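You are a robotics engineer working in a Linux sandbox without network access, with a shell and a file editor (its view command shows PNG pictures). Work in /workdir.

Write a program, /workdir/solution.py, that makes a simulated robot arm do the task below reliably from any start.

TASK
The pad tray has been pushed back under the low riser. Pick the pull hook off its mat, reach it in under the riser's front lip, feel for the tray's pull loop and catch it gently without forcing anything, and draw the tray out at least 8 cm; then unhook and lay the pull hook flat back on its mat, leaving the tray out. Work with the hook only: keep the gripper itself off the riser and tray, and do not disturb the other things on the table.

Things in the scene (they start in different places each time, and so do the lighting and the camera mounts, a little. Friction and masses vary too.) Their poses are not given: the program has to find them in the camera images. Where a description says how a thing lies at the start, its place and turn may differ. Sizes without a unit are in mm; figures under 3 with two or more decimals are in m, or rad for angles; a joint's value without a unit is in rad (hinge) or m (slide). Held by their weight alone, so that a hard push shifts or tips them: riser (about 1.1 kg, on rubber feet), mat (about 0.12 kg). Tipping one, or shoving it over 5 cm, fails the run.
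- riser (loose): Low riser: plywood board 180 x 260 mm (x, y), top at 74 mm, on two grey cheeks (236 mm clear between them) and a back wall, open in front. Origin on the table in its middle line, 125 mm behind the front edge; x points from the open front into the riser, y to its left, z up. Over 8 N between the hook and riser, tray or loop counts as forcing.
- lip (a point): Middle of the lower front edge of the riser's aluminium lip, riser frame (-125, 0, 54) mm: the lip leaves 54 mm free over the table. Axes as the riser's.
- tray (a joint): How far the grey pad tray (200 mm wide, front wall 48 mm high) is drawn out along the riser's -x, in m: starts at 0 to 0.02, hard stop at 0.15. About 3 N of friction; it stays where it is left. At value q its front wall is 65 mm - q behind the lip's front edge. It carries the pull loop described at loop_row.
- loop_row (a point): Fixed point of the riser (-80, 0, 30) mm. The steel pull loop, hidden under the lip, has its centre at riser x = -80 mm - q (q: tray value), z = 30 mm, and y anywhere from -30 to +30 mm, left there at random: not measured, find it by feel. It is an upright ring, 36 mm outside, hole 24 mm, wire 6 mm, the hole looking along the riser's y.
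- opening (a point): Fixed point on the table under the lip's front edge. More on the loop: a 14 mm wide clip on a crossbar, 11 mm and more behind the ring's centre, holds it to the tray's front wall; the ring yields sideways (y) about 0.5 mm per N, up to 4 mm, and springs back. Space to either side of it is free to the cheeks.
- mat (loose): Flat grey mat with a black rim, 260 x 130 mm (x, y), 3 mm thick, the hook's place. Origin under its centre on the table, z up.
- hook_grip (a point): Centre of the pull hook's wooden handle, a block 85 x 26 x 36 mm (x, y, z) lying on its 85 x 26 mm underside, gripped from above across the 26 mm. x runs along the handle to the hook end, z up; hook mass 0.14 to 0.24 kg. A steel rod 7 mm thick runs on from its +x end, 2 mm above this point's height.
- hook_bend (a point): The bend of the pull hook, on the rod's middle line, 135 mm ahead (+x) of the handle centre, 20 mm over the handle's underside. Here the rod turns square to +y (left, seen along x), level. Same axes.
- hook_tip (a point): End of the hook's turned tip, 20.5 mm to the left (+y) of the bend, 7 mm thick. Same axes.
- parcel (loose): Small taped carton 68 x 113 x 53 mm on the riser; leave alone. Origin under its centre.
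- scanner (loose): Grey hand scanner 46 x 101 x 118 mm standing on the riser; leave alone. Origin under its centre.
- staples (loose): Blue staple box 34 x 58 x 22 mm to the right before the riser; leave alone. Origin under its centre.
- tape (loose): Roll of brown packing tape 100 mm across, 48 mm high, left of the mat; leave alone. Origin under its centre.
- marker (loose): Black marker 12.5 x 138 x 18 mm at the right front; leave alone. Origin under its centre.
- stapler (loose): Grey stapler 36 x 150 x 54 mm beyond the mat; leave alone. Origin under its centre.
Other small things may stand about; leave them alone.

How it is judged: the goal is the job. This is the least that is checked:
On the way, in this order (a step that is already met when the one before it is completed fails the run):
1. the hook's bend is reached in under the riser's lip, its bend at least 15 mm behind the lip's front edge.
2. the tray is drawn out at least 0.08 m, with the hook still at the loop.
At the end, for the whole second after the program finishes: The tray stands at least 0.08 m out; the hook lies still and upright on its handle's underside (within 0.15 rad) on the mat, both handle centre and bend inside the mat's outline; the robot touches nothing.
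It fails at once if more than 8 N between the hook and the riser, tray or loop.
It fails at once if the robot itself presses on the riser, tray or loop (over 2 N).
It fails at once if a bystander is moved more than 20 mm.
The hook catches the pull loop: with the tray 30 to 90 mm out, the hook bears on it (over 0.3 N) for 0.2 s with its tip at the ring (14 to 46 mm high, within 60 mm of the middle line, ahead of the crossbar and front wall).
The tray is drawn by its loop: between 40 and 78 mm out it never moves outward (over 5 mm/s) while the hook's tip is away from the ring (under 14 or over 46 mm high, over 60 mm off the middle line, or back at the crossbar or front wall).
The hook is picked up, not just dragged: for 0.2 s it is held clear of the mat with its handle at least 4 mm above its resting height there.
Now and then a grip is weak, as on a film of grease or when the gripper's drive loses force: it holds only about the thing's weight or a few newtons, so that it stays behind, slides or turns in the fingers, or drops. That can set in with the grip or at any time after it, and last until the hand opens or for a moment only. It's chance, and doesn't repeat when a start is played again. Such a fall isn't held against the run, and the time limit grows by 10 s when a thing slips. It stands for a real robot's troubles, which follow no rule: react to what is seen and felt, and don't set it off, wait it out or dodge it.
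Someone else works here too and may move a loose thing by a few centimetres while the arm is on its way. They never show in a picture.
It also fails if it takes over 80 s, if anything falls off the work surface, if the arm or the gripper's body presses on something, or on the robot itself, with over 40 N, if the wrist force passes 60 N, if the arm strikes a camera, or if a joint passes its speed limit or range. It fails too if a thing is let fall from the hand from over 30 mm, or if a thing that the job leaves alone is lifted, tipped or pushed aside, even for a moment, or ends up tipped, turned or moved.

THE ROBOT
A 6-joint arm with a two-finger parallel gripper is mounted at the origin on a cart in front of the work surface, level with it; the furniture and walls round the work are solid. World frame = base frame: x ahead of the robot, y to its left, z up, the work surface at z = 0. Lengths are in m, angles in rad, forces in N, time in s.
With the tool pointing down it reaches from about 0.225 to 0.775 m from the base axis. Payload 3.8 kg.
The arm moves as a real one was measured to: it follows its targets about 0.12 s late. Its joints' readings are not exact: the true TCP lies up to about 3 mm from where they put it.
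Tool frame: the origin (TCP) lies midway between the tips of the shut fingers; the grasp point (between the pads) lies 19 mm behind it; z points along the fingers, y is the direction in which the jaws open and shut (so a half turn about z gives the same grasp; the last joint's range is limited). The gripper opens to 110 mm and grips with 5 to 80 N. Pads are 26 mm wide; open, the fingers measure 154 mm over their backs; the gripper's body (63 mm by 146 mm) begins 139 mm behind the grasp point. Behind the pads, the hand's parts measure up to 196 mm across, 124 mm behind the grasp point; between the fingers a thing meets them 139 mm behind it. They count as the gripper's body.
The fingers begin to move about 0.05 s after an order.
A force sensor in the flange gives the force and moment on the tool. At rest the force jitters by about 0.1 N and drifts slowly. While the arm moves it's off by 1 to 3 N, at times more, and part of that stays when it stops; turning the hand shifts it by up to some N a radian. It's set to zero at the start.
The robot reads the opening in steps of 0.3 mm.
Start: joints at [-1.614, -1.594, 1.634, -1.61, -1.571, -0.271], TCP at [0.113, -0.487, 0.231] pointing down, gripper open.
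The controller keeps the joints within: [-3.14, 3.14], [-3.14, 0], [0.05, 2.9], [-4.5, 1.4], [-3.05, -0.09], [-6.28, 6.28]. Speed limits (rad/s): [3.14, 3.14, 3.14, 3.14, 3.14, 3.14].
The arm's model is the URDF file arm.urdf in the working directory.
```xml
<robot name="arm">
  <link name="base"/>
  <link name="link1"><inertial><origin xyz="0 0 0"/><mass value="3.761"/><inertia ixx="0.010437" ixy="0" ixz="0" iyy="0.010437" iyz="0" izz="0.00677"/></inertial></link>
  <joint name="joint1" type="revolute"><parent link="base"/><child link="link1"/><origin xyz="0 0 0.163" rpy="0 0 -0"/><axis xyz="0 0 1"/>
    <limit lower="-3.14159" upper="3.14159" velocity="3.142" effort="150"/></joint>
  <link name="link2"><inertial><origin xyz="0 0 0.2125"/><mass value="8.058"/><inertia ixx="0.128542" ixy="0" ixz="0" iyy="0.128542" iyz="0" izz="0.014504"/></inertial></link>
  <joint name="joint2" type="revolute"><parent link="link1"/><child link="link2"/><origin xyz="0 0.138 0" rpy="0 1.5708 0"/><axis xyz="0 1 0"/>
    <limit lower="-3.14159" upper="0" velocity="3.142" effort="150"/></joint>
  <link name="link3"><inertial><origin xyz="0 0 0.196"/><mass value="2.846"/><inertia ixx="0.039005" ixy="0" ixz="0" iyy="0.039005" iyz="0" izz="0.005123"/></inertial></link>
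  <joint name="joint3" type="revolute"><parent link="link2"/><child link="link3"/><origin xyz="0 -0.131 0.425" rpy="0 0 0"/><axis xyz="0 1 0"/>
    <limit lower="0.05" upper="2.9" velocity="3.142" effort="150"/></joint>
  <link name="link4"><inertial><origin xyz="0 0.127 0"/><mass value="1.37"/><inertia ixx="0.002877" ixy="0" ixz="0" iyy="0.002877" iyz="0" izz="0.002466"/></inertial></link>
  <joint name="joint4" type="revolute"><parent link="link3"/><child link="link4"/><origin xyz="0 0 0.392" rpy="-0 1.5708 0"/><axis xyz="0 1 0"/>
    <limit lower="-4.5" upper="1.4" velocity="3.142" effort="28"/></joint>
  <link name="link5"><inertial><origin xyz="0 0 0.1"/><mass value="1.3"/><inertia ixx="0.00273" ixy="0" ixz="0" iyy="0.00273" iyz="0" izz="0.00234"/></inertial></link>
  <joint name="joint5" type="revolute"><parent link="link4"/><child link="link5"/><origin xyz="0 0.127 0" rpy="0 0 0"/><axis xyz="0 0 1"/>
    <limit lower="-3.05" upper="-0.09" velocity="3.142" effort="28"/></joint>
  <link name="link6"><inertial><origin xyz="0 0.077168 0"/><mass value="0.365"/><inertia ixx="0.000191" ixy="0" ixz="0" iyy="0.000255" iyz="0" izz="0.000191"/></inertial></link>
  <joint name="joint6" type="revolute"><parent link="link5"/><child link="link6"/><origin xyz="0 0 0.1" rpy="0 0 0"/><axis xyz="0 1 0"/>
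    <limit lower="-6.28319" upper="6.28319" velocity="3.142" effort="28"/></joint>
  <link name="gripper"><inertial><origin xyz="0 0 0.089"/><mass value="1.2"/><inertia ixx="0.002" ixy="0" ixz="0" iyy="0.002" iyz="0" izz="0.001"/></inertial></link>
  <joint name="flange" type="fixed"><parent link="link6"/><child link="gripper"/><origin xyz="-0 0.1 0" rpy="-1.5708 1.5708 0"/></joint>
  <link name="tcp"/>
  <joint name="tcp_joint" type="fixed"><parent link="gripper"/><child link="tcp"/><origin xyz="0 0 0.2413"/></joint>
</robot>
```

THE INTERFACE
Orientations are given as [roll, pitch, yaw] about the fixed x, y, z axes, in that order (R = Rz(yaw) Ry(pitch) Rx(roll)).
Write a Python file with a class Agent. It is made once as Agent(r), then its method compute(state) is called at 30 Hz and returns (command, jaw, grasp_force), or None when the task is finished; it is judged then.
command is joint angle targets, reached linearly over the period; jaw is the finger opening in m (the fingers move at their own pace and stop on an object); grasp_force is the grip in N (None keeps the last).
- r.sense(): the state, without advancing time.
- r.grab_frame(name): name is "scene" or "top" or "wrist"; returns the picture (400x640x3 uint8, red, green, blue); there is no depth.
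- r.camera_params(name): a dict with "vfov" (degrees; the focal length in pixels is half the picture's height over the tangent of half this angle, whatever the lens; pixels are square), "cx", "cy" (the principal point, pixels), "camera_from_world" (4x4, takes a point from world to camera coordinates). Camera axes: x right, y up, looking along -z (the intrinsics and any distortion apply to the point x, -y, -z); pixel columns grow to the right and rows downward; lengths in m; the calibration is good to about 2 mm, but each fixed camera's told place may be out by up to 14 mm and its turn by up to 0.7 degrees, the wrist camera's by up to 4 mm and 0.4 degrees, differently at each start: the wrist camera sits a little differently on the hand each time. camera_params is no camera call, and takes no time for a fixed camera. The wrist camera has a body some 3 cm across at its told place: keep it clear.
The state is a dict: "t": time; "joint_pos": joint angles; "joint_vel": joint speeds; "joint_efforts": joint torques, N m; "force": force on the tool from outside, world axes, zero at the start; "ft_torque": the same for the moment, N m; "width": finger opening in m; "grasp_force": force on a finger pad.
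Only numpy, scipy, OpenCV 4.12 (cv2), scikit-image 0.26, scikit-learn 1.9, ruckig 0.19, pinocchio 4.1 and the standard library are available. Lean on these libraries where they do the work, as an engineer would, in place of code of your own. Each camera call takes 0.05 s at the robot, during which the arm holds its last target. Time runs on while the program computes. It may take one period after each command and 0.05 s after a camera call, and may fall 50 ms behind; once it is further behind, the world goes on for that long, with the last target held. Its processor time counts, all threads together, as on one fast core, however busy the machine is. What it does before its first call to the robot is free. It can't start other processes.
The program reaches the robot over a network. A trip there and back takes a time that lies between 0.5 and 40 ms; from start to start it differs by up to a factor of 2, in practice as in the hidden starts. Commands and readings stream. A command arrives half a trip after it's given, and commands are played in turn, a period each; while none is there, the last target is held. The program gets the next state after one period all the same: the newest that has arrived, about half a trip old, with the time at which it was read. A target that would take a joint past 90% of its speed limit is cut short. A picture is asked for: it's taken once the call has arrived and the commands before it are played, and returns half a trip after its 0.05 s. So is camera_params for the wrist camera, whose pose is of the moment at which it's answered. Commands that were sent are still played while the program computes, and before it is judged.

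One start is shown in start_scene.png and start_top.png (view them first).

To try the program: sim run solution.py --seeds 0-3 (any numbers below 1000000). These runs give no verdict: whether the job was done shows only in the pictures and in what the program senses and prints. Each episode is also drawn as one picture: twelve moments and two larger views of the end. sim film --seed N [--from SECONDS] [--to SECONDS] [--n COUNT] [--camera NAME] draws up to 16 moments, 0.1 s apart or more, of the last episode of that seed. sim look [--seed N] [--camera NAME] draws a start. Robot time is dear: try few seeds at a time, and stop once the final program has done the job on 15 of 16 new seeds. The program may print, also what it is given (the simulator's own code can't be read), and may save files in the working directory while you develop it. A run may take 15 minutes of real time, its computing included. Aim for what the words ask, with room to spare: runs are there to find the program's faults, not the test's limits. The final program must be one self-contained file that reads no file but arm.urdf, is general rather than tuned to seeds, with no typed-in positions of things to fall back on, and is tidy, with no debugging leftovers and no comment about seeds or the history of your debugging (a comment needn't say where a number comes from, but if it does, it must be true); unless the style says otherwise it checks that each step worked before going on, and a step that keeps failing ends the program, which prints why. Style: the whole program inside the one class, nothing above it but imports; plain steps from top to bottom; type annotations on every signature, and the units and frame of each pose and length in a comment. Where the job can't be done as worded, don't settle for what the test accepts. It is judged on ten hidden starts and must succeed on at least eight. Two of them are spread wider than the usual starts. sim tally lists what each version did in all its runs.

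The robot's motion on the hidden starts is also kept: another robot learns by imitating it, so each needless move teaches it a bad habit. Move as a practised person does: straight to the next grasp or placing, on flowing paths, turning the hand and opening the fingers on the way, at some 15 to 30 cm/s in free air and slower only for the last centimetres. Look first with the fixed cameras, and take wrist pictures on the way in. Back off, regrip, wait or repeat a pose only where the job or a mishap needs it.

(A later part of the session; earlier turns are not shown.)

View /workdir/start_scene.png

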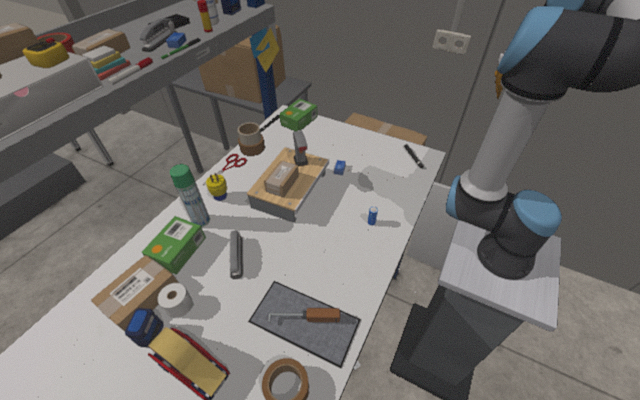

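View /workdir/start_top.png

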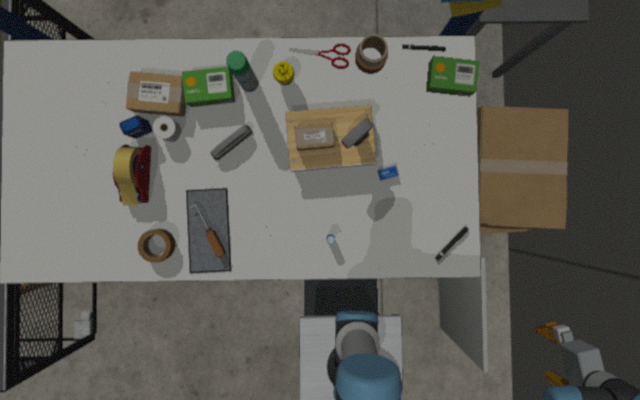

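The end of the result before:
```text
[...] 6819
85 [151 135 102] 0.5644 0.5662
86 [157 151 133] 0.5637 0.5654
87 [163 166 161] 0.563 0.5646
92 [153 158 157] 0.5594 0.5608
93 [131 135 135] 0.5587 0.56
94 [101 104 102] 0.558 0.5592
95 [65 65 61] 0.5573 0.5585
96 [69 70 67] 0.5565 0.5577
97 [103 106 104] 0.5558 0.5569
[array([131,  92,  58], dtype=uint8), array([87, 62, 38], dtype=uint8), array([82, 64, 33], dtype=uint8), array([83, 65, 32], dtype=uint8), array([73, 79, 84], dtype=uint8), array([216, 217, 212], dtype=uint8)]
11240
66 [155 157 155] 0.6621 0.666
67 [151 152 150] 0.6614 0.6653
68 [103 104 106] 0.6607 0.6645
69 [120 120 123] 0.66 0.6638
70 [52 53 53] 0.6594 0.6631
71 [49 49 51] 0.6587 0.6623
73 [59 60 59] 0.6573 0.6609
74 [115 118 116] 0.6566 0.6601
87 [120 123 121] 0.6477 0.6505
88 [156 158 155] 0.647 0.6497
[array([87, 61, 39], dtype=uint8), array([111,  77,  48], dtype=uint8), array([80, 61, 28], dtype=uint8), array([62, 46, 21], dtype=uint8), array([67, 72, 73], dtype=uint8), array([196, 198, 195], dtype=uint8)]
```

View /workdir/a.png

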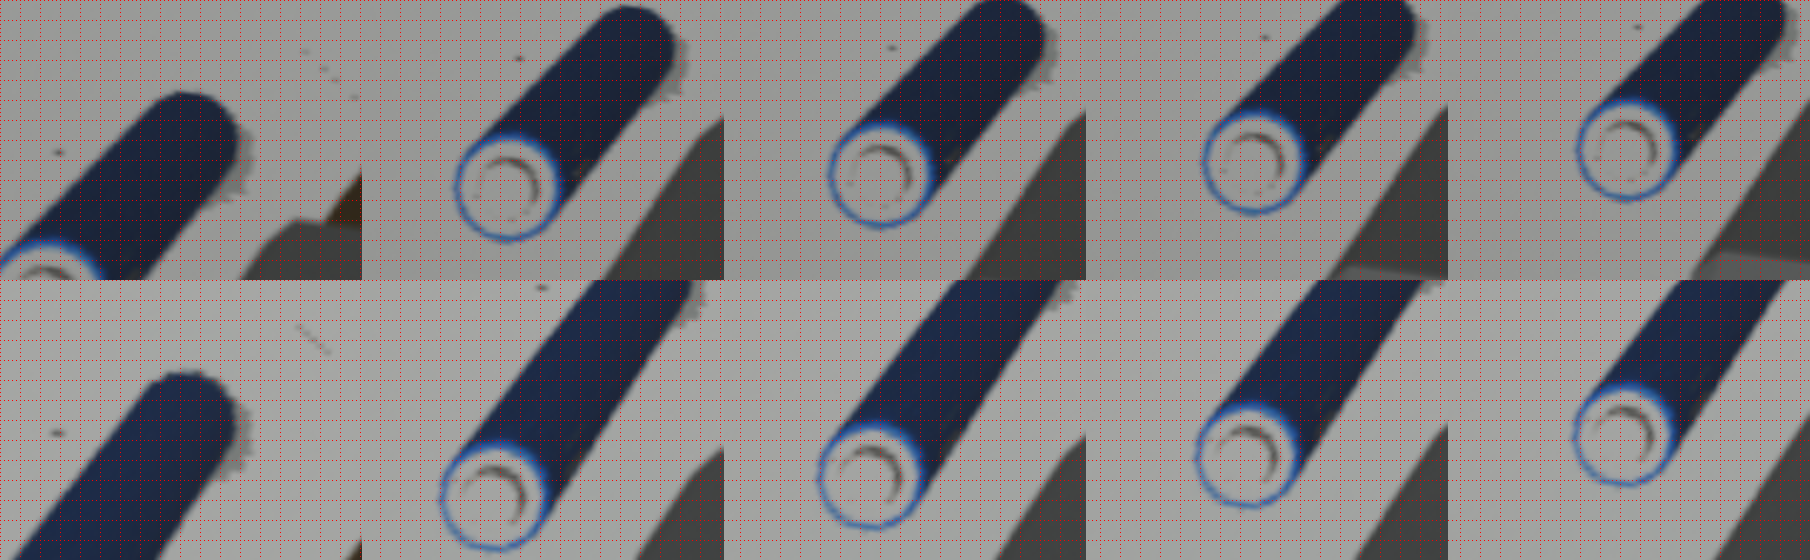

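```bash
cd /workdir; cat > solution.py <<'E'
from typing import Any, Callable, Generator, Iterator, Optional

import cv2
import numpy as np
import pinocchio as pin
from scipy.spatial.transform import Rotation


class Agent:
    """Draws the pad tray out from under the riser with the pull hook.

    Units are m, rad, N and s. A pose is [x, y, z, yaw, pitch] in the world frame, pitch positive
    nose down; a frame is the same as a 4x4 matrix. The frames used:
      hand  - where the handle's centre and axes are when the hook is held as intended;
      riser - on the table under the middle of the lip's front edge, x inward, y left, z up;
      mat   - under the mat's centre, x along its length.
    """

    class Mishap(Exception):
        """A step went wrong in a way that a fresh grip may mend."""

    class Failure(Exception):
        """The job cannot go on."""

    PERIOD = 1 / 30

    # The hook, m, hook frame (origin at the handle's centre).
    HANDLE = np.array([0.085, 0.026, 0.036])
    BEND = np.array([0.135, 0.0, 0.002])
    ROD_RADIUS = 0.0035
    # Riser, tray and mat, m; depths are along the riser's x with the tray fully in.
    BOARD = np.array([0.180, 0.260, 0.074])
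    WOOD_DEPTH = 0.0045
    WALL_DEPTH = 0.065
    RING_TO_WALL = 0.020
    RING_HEIGHT = 0.030
    RING_PLAY = 0.0085
    MAT = np.array([0.260, 0.130, 0.003])

    LEAN = np.radians(18)
    PITCH_OUT = np.radians(34)
    GRASP_POINT = np.array([0.008, 0.0, 0.009])
    CARRY_HEIGHT = 0.100
    LANE = -0.064
    DRAW = 0.093
    JAW_OPEN = 0.048
    GRIP = 60.0
    LEAN_MOMENT = 3.2

    def __init__(self, r: Any) -> None:
        cv2.setNumThreads(1)
        self.model = pin.buildModelFromUrdf("arm.urdf")
        self.data = self.model.createData()
        self.tcp_id = self.model.getFrameId("tcp")
        self.hand_from_tcp = np.eye(4)
        self.hand_from_tcp[:3, :3] = Rotation.from_euler("y", np.pi - self.LEAN).as_matrix()
        self.hand_from_tcp[:3, 3] = self.GRASP_POINT + 0.019 * self.hand_from_tcp[:3, 2]

        self.r = r
        self.state = r.sense()
        self.joints = np.array(self.state["joint_pos"])
        self.cameras = {name: r.camera_params(name) for name in ("top", "wrist")}
        self.camera_from_hand = self.cameras["wrist"]["camera_from_world"] @ self.hand()
        self.pose = self.pose_of(self.hand())
        self.goal = self.pose.copy()
        self.strokes: list[list[np.ndarray]] = []
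        self.jaw = self.JAW_OPEN
        self.holding = False
        self.bend = self.BEND.copy()
        self.steps = self.job()

    def compute(self, state: dict) -> Optional[tuple[np.ndarray, float, float]]:
        self.state = state
        try:
            next(self.steps)
        except StopIteration:
            return None
        except (self.Failure, self.Mishap) as reason:
            print(f"Stopped: {reason}")
            return None
        for stroke in self.strokes:
            self.pose = self.pose + stroke.pop(0)
        self.strokes = [stroke for stroke in self.strokes if stroke]
        self.joints = self.solve_joints(self.pose)
        return self.joints, self.jaw, self.GRIP

    def note(self, *a: Any) -> None:
        pass

    # ---------------------------------------------------------------- the job

    def job(self) -> Iterator[None]:
        view = self.look("top")
        hook = self.find_handle(view, self.frame([0.5, 0.1, 0, 0, 0]), 0.5, 0.003, self.MAT[2])
        self.mat = self.find_mat(view, hook, np.radians(np.arange(-90, 90, 3)))
        hook = self.point_hook(view, hook)
        self.note("top", self.pose_of(hook), self.pose_of(self.mat))
        yield from self.pick(hook)
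        yield from self.carry_to_riser()
        yield from self.feel_for_wall()
        yield from self.catch_ring()
        yield from self.draw_tray()
        yield from self.unhook()
        yield from self.lay_on_mat()

    def pick(self, hook: np.ndarray) -> Iterator[None]:
        seen = hook.copy()
        over = self.near(hook) + [0, 0, 0.10, 0, 0]
        middle = (self.goal + over)[:2] / 2
        bow = middle * max(0.0, 0.42 / np.linalg.norm(middle) - 1)
        yield from self.move(over, 0.30, early=0.45, bow=bow, ramp=0.6)
        yield from self.move(over - [0, 0, 0.045, 0, 0], 0.10, early=0.55)
        view = self.look("wrist")
        hook = self.find_handle(view, hook, 0.13, 0.001, self.MAT[2])
        self.note("w1", self.pose_of(hook))
        yield from self.move(self.near(hook) + [0, 0, 0.040, 0, 0], 0.10, early=0.3, ramp=0.3)
        yield from self.move(self.near(hook), 0.07, early=0.7, ramp=0.3)
        view = self.look("wrist")
        hook = self.find_handle(view, hook, 0.13, 0.001, self.MAT[2])
        self.note("w2", self.pose_of(hook))
        yield from self.move(self.near(hook), 0.07, ramp=0.2)
        self.jaw = 0.0
        yield from self.wait(0.1)
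        self.shift = hook[:3, 3] - seen[:3, 3]
        self.mat[:3, 3] += self.shift
        self.riser = self.find_board(self.look("top"))
        self.riser[:3, 3] += self.shift
        self.note("riser top", self.pose_of(self.riser))
        yield from self.wait(0.25)
        self.look("wrist")
        self.note("closed", self.state["width"], self.state["grasp_force"])
        self.holding = True

    def carry_to_riser(self) -> Iterator[None]:
        yield from self.move([*self.goal[:2], self.CARRY_HEIGHT, *self.goal[3:]], 0.2, early=0.3, ramp=0.35)
        front = self.at_riser([-0.035, self.LANE, self.CARRY_HEIGHT], 0.0)
        yield from self.move(front, 0.27, early=0.0, bow=self.bow_round_riser(front))
        view = self.look("wrist")
        self.riser = self.find_lip(view, self.riser)
        self.note("riser wrist", self.pose_of(self.riser))

    def feel_for_wall(self) -> Iterator[None]:
        height = self.RING_HEIGHT - 0.003
        yield from self.move(self.at_riser([-0.014, self.LANE, height], np.radians(25)), 0.12, early=0.3)
        self.look("wrist")
        yield from self.move(self.at_riser([0.024, self.LANE, height], self.LEAN), 0.06, early=0.0, ramp=0.3)
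        yield from self.wait(0.2)
        view = self.look("wrist")
        self.note("lip again", self.pose_of(self.find_lip(view, self.riser)))
        touched = yield from self.feel(self.at_riser([0.056, self.LANE, height], self.LEAN), 0.014, lambda f: -f[0] > 0.9)
        self.note("wall", touched, self.bend_now())
        yield from self.wait(0.1)
        self.note("wall2", self.bend_now())
        self.ring = self.deepest + self.ROD_RADIUS - self.RING_TO_WALL + (0 if touched else 0.002)

    def catch_ring(self) -> Iterator[None]:
        yield from self.move(self.at_riser([self.ring - 0.001, self.LANE, self.RING_HEIGHT], self.LEAN), 0.05, early=0.1, ramp=0.25)
        touched = yield from self.feel(self.at_riser([self.ring - 0.001, 0.036, self.RING_HEIGHT], self.LEAN), 0.014, lambda f: -f[1] > 0.7)
        self.note("ring", touched, self.bend_now())
        self.side = self.bend_now()[1] - 0.002

    def draw_tray(self) -> Iterator[None]:
        yield from self.move(self.at_riser([self.ring - 0.003, self.side, self.RING_HEIGHT], self.LEAN), 0.03, early=0.1, ramp=0.2)
        self.end = self.WALL_DEPTH - self.RING_TO_WALL - self.DRAW - self.RING_PLAY
        yield from self.move(self.at_riser([self.end, self.side, self.RING_HEIGHT], self.PITCH_OUT), 0.045, ramp=0.5)
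        self.look("wrist")

    def unhook(self) -> Iterator[None]:
        yield from self.move(self.at_riser([self.end + 0.006, self.side, self.RING_HEIGHT], self.PITCH_OUT), 0.04, early=0.1, ramp=0.2)
        yield from self.move(self.at_riser([self.end + 0.006, self.side - 0.030, self.RING_HEIGHT], self.PITCH_OUT), 0.06, early=0.15, ramp=0.25)
        yield from self.move(self.at_riser([self.end - 0.01, self.side - 0.030, self.CARRY_HEIGHT], 0.0), 0.12, early=0.0)
        self.look("wrist")
        self.look("top")

    def lay_on_mat(self) -> Iterator[None]:
        if self.mat[:3, 0] @ self.riser[:3, 0] < 0:
            self.mat = self.mat @ self.frame([0, 0, 0, np.pi, 0])
        place = self.frame([-0.048, 0, self.MAT[2] + self.HANDLE[2] / 2, 0, 0])
        over = self.near(self.mat @ place)
        over[2] = self.CARRY_HEIGHT
        yield from self.move(over, 0.27, early=0.1, bow=self.bow_round_riser(over))
        self.note("mat before", self.pose_of(self.mat))
        self.mat = self.find_mat(self.look("wrist"), self.mat, np.radians(np.arange(-15, 16, 3)))
        self.note("mat", self.pose_of(self.mat))
        down = self.near(self.mat @ place)
        yield from self.move(down + [0, 0, 0.008, 0, 0], 0.15, early=0.2, ramp=0.35)
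        yield from self.move(down, 0.03, ramp=0.2)
        yield from self.wait(0.15)
        self.holding = False
        self.jaw = self.JAW_OPEN
        yield from self.wait(0.35)
        yield from self.move(down + [0, 0, 0.07, 0, 0], 0.18, ramp=0.3)
        self.look("wrist")

    # ---------------------------------------------------------------- seeing

    def look(self, name: str) -> tuple[np.ndarray, np.ndarray]:
        """Returns a picture and its 3x4 projection from the world frame (m) to pixels."""
        picture = self.r.grab_frame(name)
        camera = self.cameras[name]
        camera_from_world = camera["camera_from_world"]
        if name == "wrist":
            self.state = self.r.sense()
            camera_from_world = self.camera_from_hand @ np.linalg.inv(self.hand(0.05))
        focal = picture.shape[0] / 2 / np.tan(np.radians(camera["vfov"]) / 2)
        lens = np.array([[focal, 0, -camera["cx"]], [0, -focal, -camera["cy"]], [0, 0, -1]])
        return picture, lens @ camera_from_world[:3]

    def plan(self, view: tuple, frame: np.ndarray, z: float, half: tuple, step: float) -> np.ndarray:
        """Log colours, white balanced, of the plane at z in `frame`: x by column, y by row."""
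        picture, projection = view
        grid = np.array([[step, 0, -half[0]], [0, step, -half[1]], [0, 0, z], [0, 0, 1]])
        size = (round(2 * half[0] / step) + 1, round(2 * half[1] / step) + 1)
        flat = cv2.warpPerspective(picture, projection @ frame @ grid, size, flags=cv2.INTER_LINEAR | cv2.WARP_INVERSE_MAP,
                                   borderMode=cv2.BORDER_REPLICATE)
        sample = np.log(picture[::8, ::8].reshape(-1, 3) + 4.0)
        sample = sample[sample[:, 1] > np.median(sample[:, 1])]
        cast = np.median(sample - sample[:, 1:2], axis=0).astype(np.float32)
        return np.log(cv2.GaussianBlur(flat.astype(np.float32), (0, 0), 0.7) + 4) - cast

    def find_handle(self, view: tuple, near: np.ndarray, reach: float, step: float, floor: float) -> Optional[np.ndarray]:
        base = self.frame([*near[:2, 3], 0, self.pose_of(near)[3], 0])
        colours = self.plan(view, base, floor + self.HANDLE[2] - 0.002, (reach, reach), step)
        red, yellow = colours[..., 0] - colours[..., 1], colours[..., 1] - colours[..., 2]
        mask = ((red > 0.17) & (yellow > 0.1) & (yellow < 2 * red)).astype(np.uint8)
        best, least = None, 0.025
        for outline in cv2.findContours(mask, cv2.RETR_EXTERNAL, cv2.CHAIN_APPROX_NONE)[0]:
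            m = cv2.moments(outline)
            if m["m00"] * step ** 2 < 0.0012:
                continue
            turn = np.arctan2(2 * m["mu11"], m["mu20"] - m["mu02"]) / 2
            axes = self.frame([0, 0, 0, turn, 0])[:2, :2]
            points = (outline[:, 0] * step - reach) @ axes
            low, high = points.min(0), points.max(0)
            misfit = np.abs(high - low - self.HANDLE[:2]).sum()
            if misfit < least:
                eye = (np.linalg.inv(base) @ self.eye(view))[:2] @ axes
                centre = np.where(eye < low, high - self.HANDLE[:2] / 2, np.where(eye > high, low + self.HANDLE[:2] / 2, (low + high) / 2))
                best, least = base @ self.frame([*(axes @ centre), floor + self.HANDLE[2] / 2, turn, 0]), misfit
        return best

    def eye(self, view: tuple) -> np.ndarray:
        return np.append(np.linalg.solve(view[1][:, :3], -view[1][:, 3]), 1)

    def point_hook(self, view: tuple, hook: np.ndarray) -> np.ndarray:
        to_mat = (self.mat[:3, 3] - hook[:3, 3]) @ hook[:3, 0]
        return hook if to_mat > 0 else hook @ self.frame([0, 0, 0, np.pi, 0])

    def find_mat(self, view: tuple, near: np.ndarray, turns: np.ndarray) -> Optional[np.ndarray]:
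        step, reach = 0.003, 0.24
        base = self.frame([*near[:2, 3], 0, self.pose_of(near)[3], 0])
        grey = self.plan(view, base, self.MAT[2], (reach, reach), step).mean(2)
        rim = np.minimum(cv2.morphologyEx(grey, cv2.MORPH_BLACKHAT, np.ones((5, 5))), 0.25)
        corners = np.array([[1, 1], [1, -1], [-1, -1], [-1, 1]]) * (self.MAT[:2] / 2 - 0.002) / step
        best, most = None, 0.0
        for turn in turns:
            outline = np.zeros((101, 101), np.float32)
            turned = corners @ self.frame([0, 0, 0, turn, 0])[:2, :2].T + 50
            cv2.polylines(outline, [np.round(turned).astype(np.int32)], True, 1.0)
            _, score, _, spot = cv2.minMaxLoc(cv2.matchTemplate(rim, outline / outline.sum(), cv2.TM_CCORR))
            if score > most:
                best, most = base @ self.frame([*((np.array(spot) + 50) * step - reach), 0, turn, 0]), score
        self.note("mat score", most)
        return best

    def find_board(self, view: tuple) -> Optional[np.ndarray]:
        step, half = 0.003, (0.39, 0.54)
        base = self.frame([*self.eye(view)[:2], 0, 0, 0]) @ self.frame([0.1, -0.1, 0, 0, 0])
        colours = self.plan(view, base, self.BOARD[2], half, step)
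        mask = (colours[..., 0] - colours[..., 2] > 0.22).astype(np.uint8)
        best, least = None, 0.06
        for outline in cv2.findContours(mask, cv2.RETR_EXTERNAL, cv2.CHAIN_APPROX_SIMPLE)[0]:
            centre, size, turn = cv2.minAreaRect(outline)
            turn = np.radians(turn + 90 * (size[0] > size[1]))
            misfit = np.abs(np.sort(size) * step - self.BOARD[:2]).sum()
            if misfit < least:
                middle = self.frame([*(np.array(centre) * step - half), 0, (turn + np.pi / 2) % np.pi - np.pi / 2, 0])
                best, least = base @ middle @ self.frame([-self.BOARD[0] / 2 - 0.002, 0, 0, 0, 0]), misfit
        return best

    def find_lip(self, view: tuple, near: np.ndarray) -> Optional[np.ndarray]:
        step, half = 0.001, (0.08, 0.20)
        colours = self.plan(view, near, self.BOARD[2], half, step)
        red, yellow = colours[..., 0] - colours[..., 1], colours[..., 1] - colours[..., 2]
        wood = ((red + yellow > 0.2) & (yellow > 0.1) & (red < 0.27)).astype(np.uint8)
        wood = cv2.morphologyEx(wood, cv2.MORPH_OPEN, np.ones((5, 5)))
        wood = cv2.morphologyEx(wood, cv2.MORPH_CLOSE, np.ones((21, 1)))
        count, labels, stats, _ = cv2.connectedComponentsWithStats(wood)
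        if count < 2:
            return None
        wood = labels == 1 + stats[1:, cv2.CC_STAT_AREA].argmax()
        rows = np.flatnonzero(wood.any(1))
        edge = np.column_stack([wood[rows].argmax(1) - 0.5, rows]) * step - half
        line = cv2.fitLine(edge[len(edge) // 8:-len(edge) // 8].astype(np.float32) * 1000, cv2.DIST_L1, 0, 0.01, 0.001).ravel()
        turn = -np.arctan(line[0] / line[1])
        front = self.frame([*line[2:] / 1000, 0, turn, 0])
        points = (np.argwhere(wood)[:, ::-1] * step - half - front[:2, 3]) @ front[:2, :2]
        across = points[(points[:, 0] > 0.003) & (points[:, 0] < 0.015), 1]
        self.note("board width", np.ptp(across))
        return near @ front @ self.frame([-self.WOOD_DEPTH, (across.min() + across.max()) / 2, 0, 0, 0])

    # ---------------------------------------------------------------- feeling and moving

    def push(self) -> np.ndarray:
        """Level force on the bend (N, riser x and y), from the flange moment, with a steady offset."""
        tool = self.hand() @ self.hand_from_tcp
        moment = np.array(self.state["ft_torque"]) - self.LEAN_MOMENT * np.cross(tool[:3, 2], [0, 0, -1])
        moment = self.riser[:3, :3].T @ moment
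        lever = tool[2, 3] - 0.2413 * tool[2, 2] - self.bend_now()[2]
        return np.array([-moment[1], moment[0]]) / lever

    def feel(self, goal: np.ndarray, speed: float, touch: Callable[[np.ndarray], bool]) -> Generator[None, None, bool]:
        felt = []
        self.deepest = -1.0
        for _ in self.move(goal, speed, early=-0.2, ramp=0.15):
            felt.append(self.push())
            self.deepest = max(self.deepest, self.bend_now()[0])
            if len(felt) > 14 and touch(felt[-1] - np.median(felt[8:-4], axis=0)):
                self.halt()
                return True
            yield
        return False

    def halt(self) -> None:
        self.strokes = []
        self.pose = self.near(self.hand())
        self.goal = self.pose.copy()

    def move(self, goal: Any, speed: float, early: float = 0.0, bow: Any = (0.0, 0.0), ramp: float = 0.45) -> Iterator[None]:
        change = np.asarray(goal, float) - self.goal
        self.goal = self.goal + change
        length = max(np.linalg.norm(change[:3]), 0.135 * abs(change[4]))
        duration = max(length / speed, abs(change[3]) / 1.5, ramp / 2)
        rate = np.convolve(np.ones(int(np.ceil(duration / self.PERIOD))), np.hanning(round(ramp / self.PERIOD) + 2)[1:-1])
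        share = np.append(0, np.cumsum(rate) / rate.sum())[:, None]
        path = share * change + 4 * share * (1 - share) * np.array([*bow, 0, 0, 0])
        self.strokes.append(list(np.diff(path, axis=0)))
        yield from self.wait(max(map(len, self.strokes)) * self.PERIOD - early)

    def wait(self, seconds: float) -> Iterator[None]:
        for _ in range(round(seconds / self.PERIOD)):
            yield

    def bow_round_riser(self, goal: np.ndarray) -> np.ndarray:
        riser_from_world = np.linalg.inv(self.riser)
        for depth in np.arange(0, 0.13, 0.01):
            bow = -depth * self.riser[:2, 0]
            poses = [self.goal + s * (goal - self.goal) + 4 * s * (1 - s) * np.array([*bow, 0, 0, 0]) for s in np.linspace(0, 1, 15)]
            bends = np.array([riser_from_world @ self.frame(pose) @ [*self.BEND, 1] for pose in poses])
            if not np.any((bends[:, 0] > -0.015) & (np.abs(bends[:, 1]) < self.BOARD[1] / 2 + 0.03)):
                break
        return bow

    def at_riser(self, bend: Any, pitch: float) -> np.ndarray:
        return self.near(self.riser @ self.frame([*bend, 0, pitch]) @ self.frame([*-self.bend, 0, 0]))

    def bend_now(self) -> np.ndarray:
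        return (np.linalg.inv(self.riser) @ self.hand() @ [*self.bend, 1])[:3]

    # ---------------------------------------------------------------- geometry

    @staticmethod
    def frame(pose: Any) -> np.ndarray:
        frame = np.eye(4)
        frame[:3, :3] = pin.rpy.rpyToMatrix(0.0, float(pose[4]), float(pose[3]))
        frame[:3, 3] = pose[:3]
        return frame

    @staticmethod
    def pose_of(frame: np.ndarray) -> np.ndarray:
        return np.array([*frame[:3, 3], np.arctan2(frame[1, 0], frame[0, 0]), -np.arcsin(frame[2, 0])])

    def near(self, frame: np.ndarray) -> np.ndarray:
        pose = self.pose_of(frame)
        pose[3] = self.goal[3] + (pose[3] - self.goal[3] + np.pi) % (2 * np.pi) - np.pi
        return pose

    def tcp(self, joints: np.ndarray) -> np.ndarray:
        pin.framesForwardKinematics(self.model, self.data, joints)
        return self.data.oMf[self.tcp_id].homogeneous.copy()

    def hand(self, ago: float = 0.0) -> np.ndarray:
        joints = np.array(self.state["joint_pos"]) - ago * np.array(self.state["joint_vel"])
        return self.tcp(joints) @ np.linalg.inv(self.hand_from_tcp)

    def solve_joints(self, pose: np.ndarray) -> np.ndarray:
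        target = self.frame(pose) @ self.hand_from_tcp
        joints = self.joints.copy()
        for _ in range(3):
            tool = self.tcp(joints)
            error = np.append(target[:3, 3] - tool[:3, 3], pin.log3(target[:3, :3] @ tool[:3, :3].T))
            jacobian = pin.computeFrameJacobian(self.model, self.data, joints, self.tcp_id, pin.LOCAL_WORLD_ALIGNED)
            joints += np.linalg.solve(jacobian, error)
        return joints
E
cat > wrap.txt <<'E'


import pickle, time, traceback, sys
np.set_printoptions(suppress=True, precision=4, linewidth=200)
Base = Agent
class Agent(Base):
    def __init__(s, r):
        s.L=[]; s.P=[]; s.N=[]; s.slow=0
        super().__init__(r)
        s.id=int(abs(s.cameras['top']['camera_from_world'][0,3])*1e5)
    def where(s):
        g=s.steps; n=[]
        while g is not None and hasattr(g,'gi_code'):
            n.append(g.gi_code.co_name); g=g.gi_yieldfrom
        return n
    def note(s,*a):
        print('%.2f'%s.state['t'],*a); s.N.append((s.state['t'],a))
    def look(s,name):
        v=super().look(name)
        s.P.append(dict(name=name,view=v,t=s.state['t'],state=s.state,hand=s.hand(),who=sys._getframe(1).f_code.co_name,riser=getattr(s,'riser',None),cfh=s.camera_from_hand,cams=s.cameras)); return v
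    def compute(s,st):
        t0=time.process_time()
        try: o=super().compute(st)
        except Exception: traceback.print_exc(file=sys.stdout); o=None
        dt=time.process_time()-t0
        if dt>.06 and st['t']>.5: print('slow',round(dt,3),st['t'])
        has=getattr(s,'riser',None) is not None
        s.L.append(dict(st=st,pose=s.pose.copy(),hand=s.hand(),where=s.where(),push=s.push() if has else np.zeros(2),bend=s.bend_now() if has else np.zeros(3),jaw=s.jaw))
        if o is None:
            pickle.dump((s.L,s.P,s.N),open('d/r_%d.pkl'%s.id,'wb')); print('id',s.id)
        return o
E
cat > run.sh <<'E'
cat solution.py wrap.txt $2 > dev.py; sim run dev.py --seeds $1
E
cat > off.py <<'E'
import pickle,cv2,numpy as np,importlib,solution
np.set_printoptions(suppress=True, precision=4, linewidth=200)
def agent():
    A=solution.Agent.__new__(solution.Agent); return A
E
python - <<'E'
from off import *
A=agent();D=pickle.load(open('d/p0_30287.pkl','rb'));cam=D['top'][1]
sc=[]
A.note=lambda *a: sc.append(a[1])
f=200/np.tan(np.radians(cam['vfov'])/2);Pm=np.array([[f,0,-cam['cx']],[0,-f,-cam['cy']],[0,0,-1]])@cam['camera_from_world'][:3]
I=[]
for s in range(48):
    im=cv2.imread(f'lk/top_{s}.png');v=(im[...,::-1].copy(),Pm)
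    h=A.find_handle(v,A.frame([.5,.1,0,0,0]),.5,.003,.003)
    if h is None: print(s,'none');I.append(im[70:290,130:440]);continue
    A.mat=A.find_mat(v,h,np.radians(np.arange(-90,90,3)));h=A.point_hook(v,h);R=A.find_board(v)
    def ln(F,pts,c):
        p=np.array([Pm@F@[*q,1] for q in pts]);cv2.polylines(im,[np.round(p[:,:2]/p[:,2:]).astype('i4')],0,c)
    ln(h,[(0,0,0),(.135,0,0),(.135,.02,0)],(0,0,255));ln(A.mat,[(.13,.065,0),(.13,-.065,0),(-.13,-.065,0),(-.13,.065,0),(.13,.065,0)],(0,255,0))
    ln(R,[(.18,.13,.074),(0,.13,.074),(0,-.13,.074),(.18,-.13,.074)],(255,0,0))
    I.append(im[70:290,130:440]); print(round((A.mat[:3,3]-h[:3,3])@h[:3,0],3),end=' ')
print(np.sort(sc))
cv2.imwrite('a.png',np.vstack([np.hstack(I[i:i+6]) for i in range(0,48,6)]))
E
```

View /workdir/a.png

```text
0.066 0.063 0.015 0.033 0.033 0.024 0.06 0.012 0.072 0.072 0.051 0.063 0.027 0.027 0.021 0.057 0.072 0.021 0.006 0.063 0.021 0.051 0.069 0.009 0.042 0.072 0.024 0.051 0.045 0.054 0.045 0.057 0.072 0.051 0.066 0.072 0.009 0.051 0.075 0.009 0.012 0.051 0.057 0.039 0.009 0.021 0.027 0.039 [0.0598 0.0606 0.0656 0.0726 0.0728 0.0761 0.0778 0.0794 0.0803 0.0807 0.0824 0.0846 0.0901 0.0904 0.0904 0.0917 0.0917 0.092  0.092  0.0926 0.0936 0.0938 0.0948 0.0959 0.0962 0.0974 0.0975 0.0989
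 0.0997 0.101  0.1021 0.103  0.1046 0.1049 0.1054 0.1062 0.1062 0.1082 0.1119 0.1148 0.1153 0.1168 0.1187 0.1248 0.1355 0.1566 0.1617 0.1632]
```

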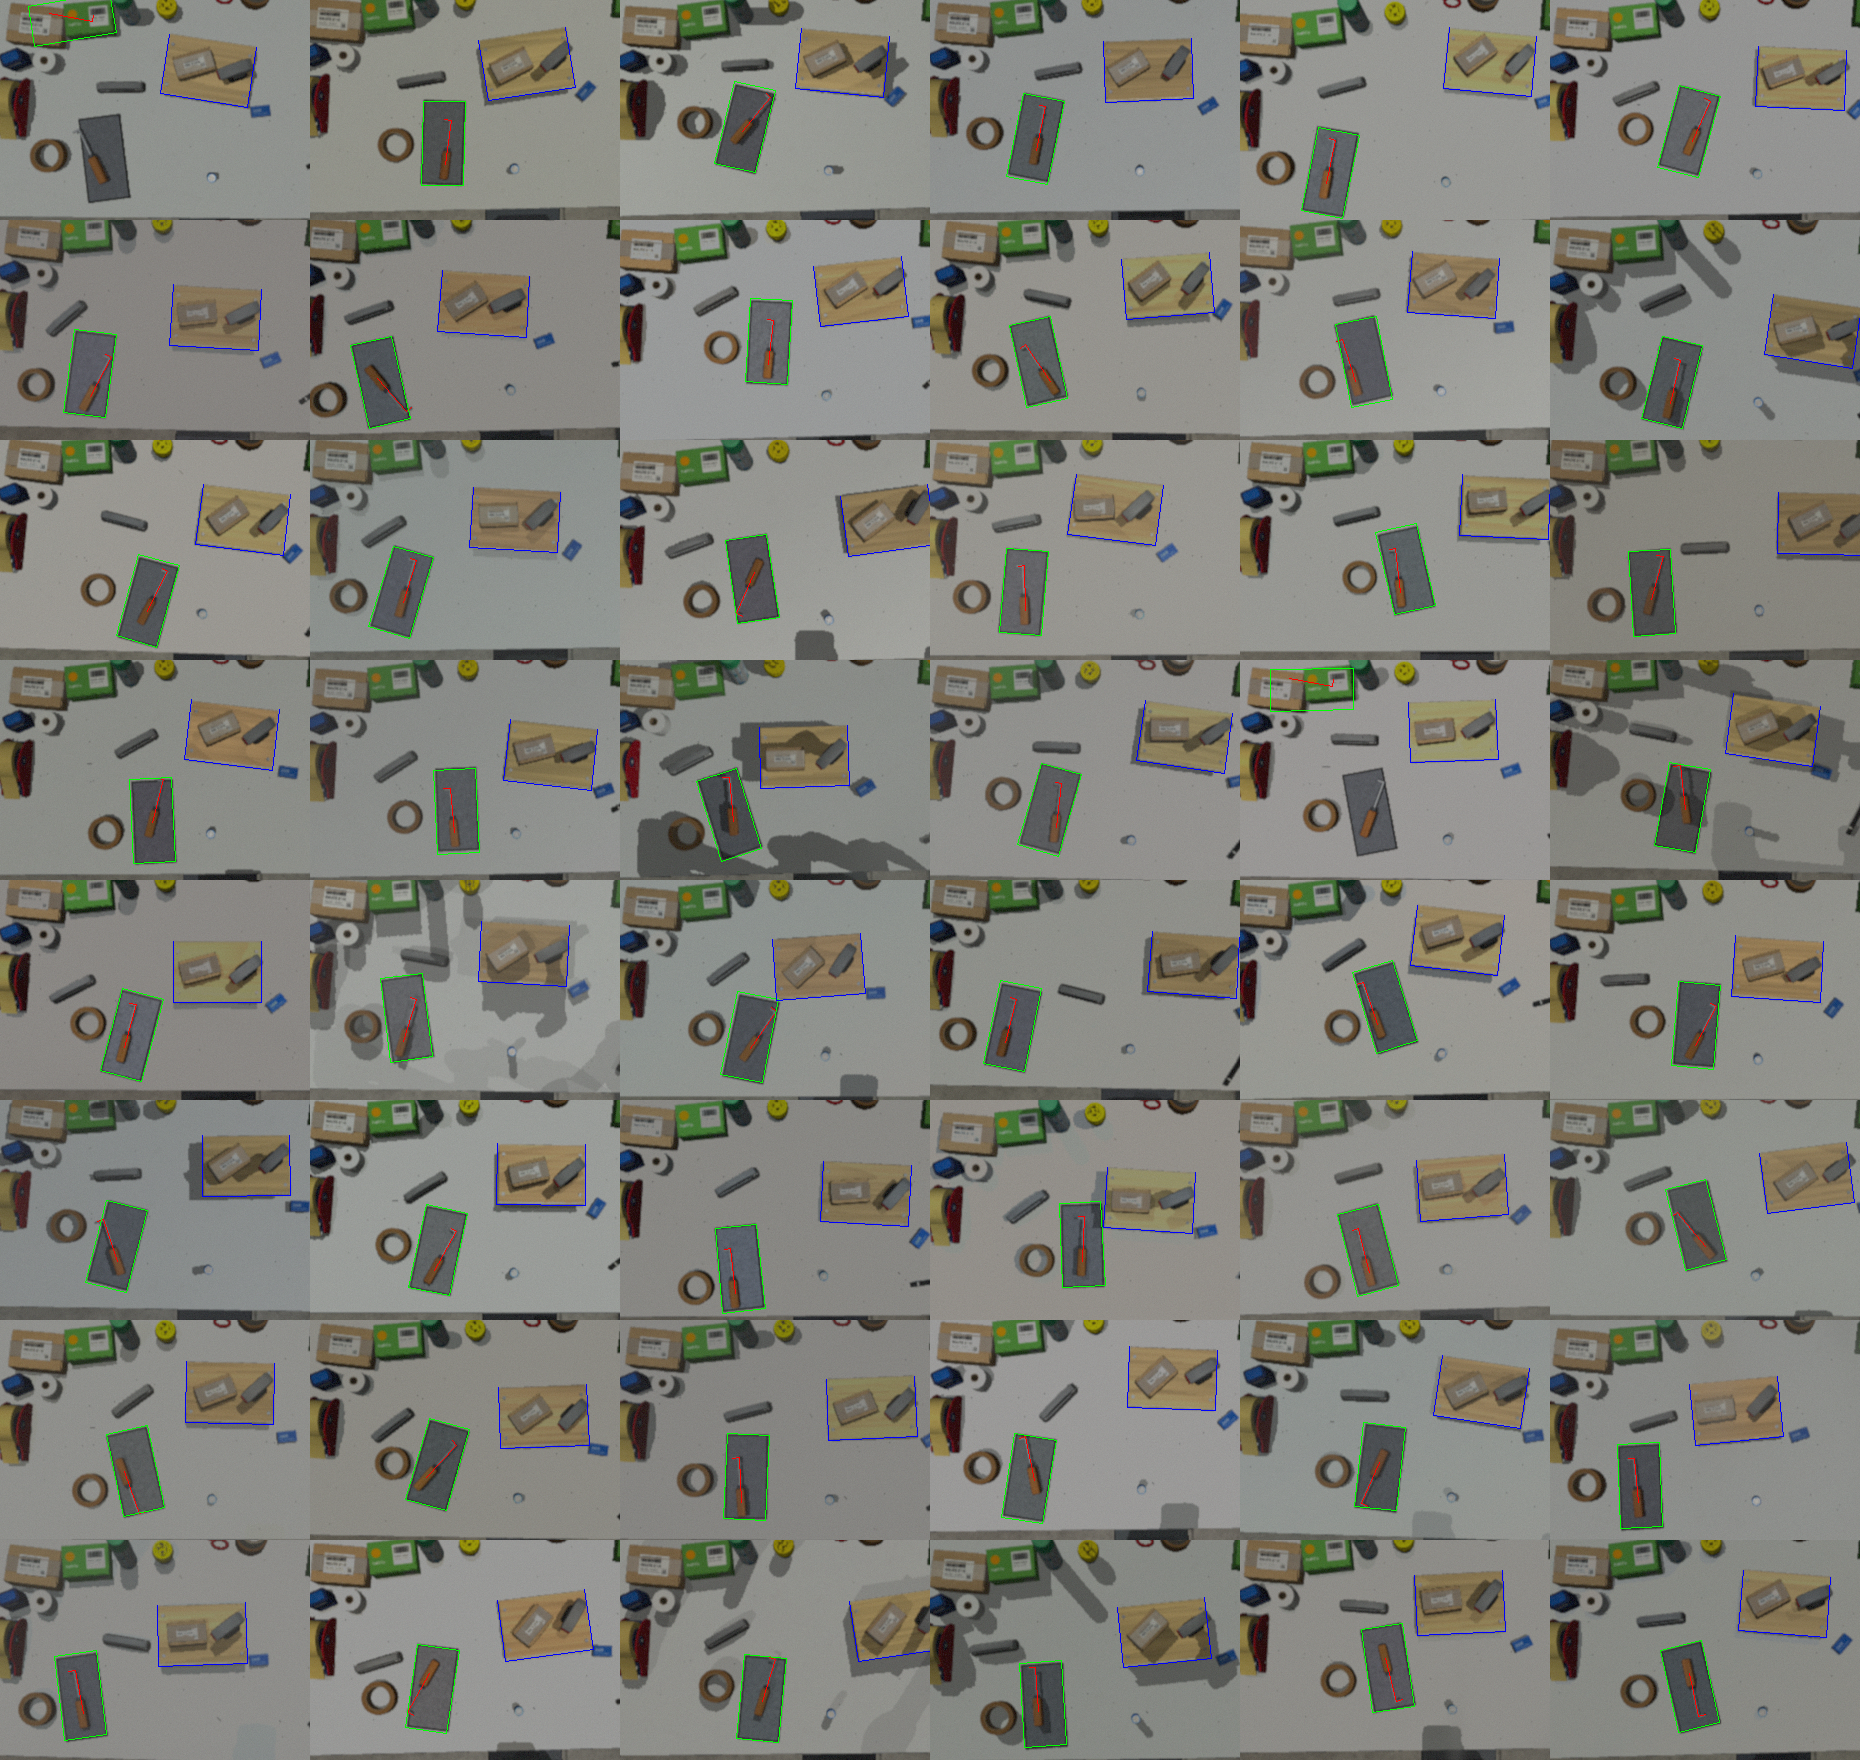

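```bash
cd /workdir; python - <<'E'
s=open('solution.py').read()
s=s.replace("best, least = None, 0.025\n","best, most = None, 0.0\n")
s=s.replace("""            if misfit < least:
                eye =""","""            redness = red[cv2.drawContours(np.zeros_like(mask), [outline], 0, 1, cv2.FILLED) > 0].mean()
            if misfit < 0.03 and redness > most:
                eye =""")
s=s.replace("best, least = base @ self.frame([*(axes @ centre), floor + self.HANDLE[2] / 2, turn, 0]), misfit","best, most = base @ self.frame([*(axes @ centre), floor + self.HANDLE[2] / 2, turn, 0]), redness")
open('solution.py','w').write(s)
E
bash run.sh 20,4,26
```

```text
seed 20: ran (4.83 s)
  peaks (forces smoothed over 0.04 s; joint_speed as a share of its limit): {'wrist_N': 1.68, 'joint_speed': 0.24}
  printed:
    0.02 mat score 0.09979573637247086
    0.02 top [ 0.4315  0.3211  0.021   0.0856 -0.    ] [ 0.4544  0.3351  0.      0.2951 -0.    ]
    Traceback (most recent call last):
      File "/workdir/dev.py", line 418, in compute
        try: o=super().compute(st)
               ~~~~~~~~~~~~~~~^^^^
      File "/workdir/dev.py", line 75, in compute
        next(self.steps)
        ~~~~^^^^^^^^^^^^
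      File "/workdir/dev.py", line 98, in job
        yield from self.pick(hook)
      File "/workdir/dev.py", line 115, in pick
        self.note("w1", self.pose_of(hook))
                        ~~~~~~~~~~~~^^^^^^
      File "/workdir/dev.py", line 372, in pose_of
        return np.array([*frame[:3, 3], np.arctan2(frame[1, 0], frame[0, 0]), -np.arcsin(frame[2, 0])])
                          ~~~~~^^^^^^^
    TypeError: 'NoneType' object is not subscriptable
    id 7548
seed 4: ran (27.97 s)
  peaks (forces smoothed over 0.04 s; joint_speed as a share of its limit): {'wrist_N': 3.92, 'joint_speed': 0.33}
  printed:
    0.02 mat score 0.1121181771159172
    0.02 top [ 0.3932  0.4217  0.021  -0.2227 -0.    ] [ 0.4231  0.418   0.     -0.2227 -0.    ]
    3.84 w1 [ 0.4007  0.4188  0.021  -0.178  -0.    ]
    4.36 w2 [ 0.4016  0.4185  0.021  -0.1826 -0.    ]
    5.16 riser top [ 0.6506 -0.0665  0.     -0.1326 -0.    ]
    5.59 closed 0.023688 59.99550207485299
    8.47 board width 0.2526506110241772
    8.47 riser wrist [ 0.6546 -0.0707  0.     -0.0914 -0.    ]
    10.34 board width 0.25209759242415775
    10.34 lip again [ 0.6566 -0.0707  0.     -0.1047 -0.    ]
    12.31 wall True [ 0.0485 -0.0639  0.0267]
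    12.41 wall2 [ 0.0492 -0.0639  0.0264]
    17.51 ring True [ 0.0309 -0.0025  0.0298]
    24.32 mat before [ 0.4316  0.4148  0.     -0.2227 -0.    ]
    24.40 mat score 0.14288468658924103
    24.40 mat [ 0.4338  0.4112  0.     -0.1704 -0.    ]
    id 11240
seed 26: ran (24.69 s)
  peaks (forces smoothed over 0.04 s; joint_speed as a share of its limit): {'wrist_N': 4.81, 'joint_speed': 0.49}
  printed:
    0.02 mat score 0.07335268706083298
    0.02 top [ 0.4059  0.296   0.021  -0.6131 -0.    ] [ 0.4302  0.3046  0.     -0.1942 -0.    ]
    3.42 w1 [ 0.4178  0.2932  0.021  -0.5929 -0.    ]
    3.94 w2 [ 0.4193  0.2919  0.021  -0.5872 -0.    ]
    4.74 riser top [ 0.5706  0.076   0.      0.054  -0.    ]
    5.16 closed 0.023688 59.993967871596396
    7.17 board width 0.2552810645520563
    7.17 riser wrist [ 0.5705  0.0712  0.      0.0751 -0.    ]
    9.03 board width 0.25700000067948037
    9.03 lip again [ 0.5725  0.0719  0.      0.0751 -0.    ]
    10.19 wall True [ 0.0375 -0.064   0.0268]
    10.29 wall2 [ 0.0381 -0.064   0.0265]
    15.29 ring True [ 0.0199 -0.0038  0.0299]
    21.06 mat before [ 0.4437  0.3005  0.     -0.1942 -0.    ]
    21.14 mat score 0.1287776082754135
    21.14 mat [ 0.4425  0.2946  0.     -0.1942 -0.    ]
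    id 10425
seed 4 drawn, picture: /workdir/pics/film_14_4.png
seed 20 drawn, picture: /workdir/pics/film_14_20.png
seed 26 drawn, picture: /workdir/pics/film_14_26.png
3 run
```

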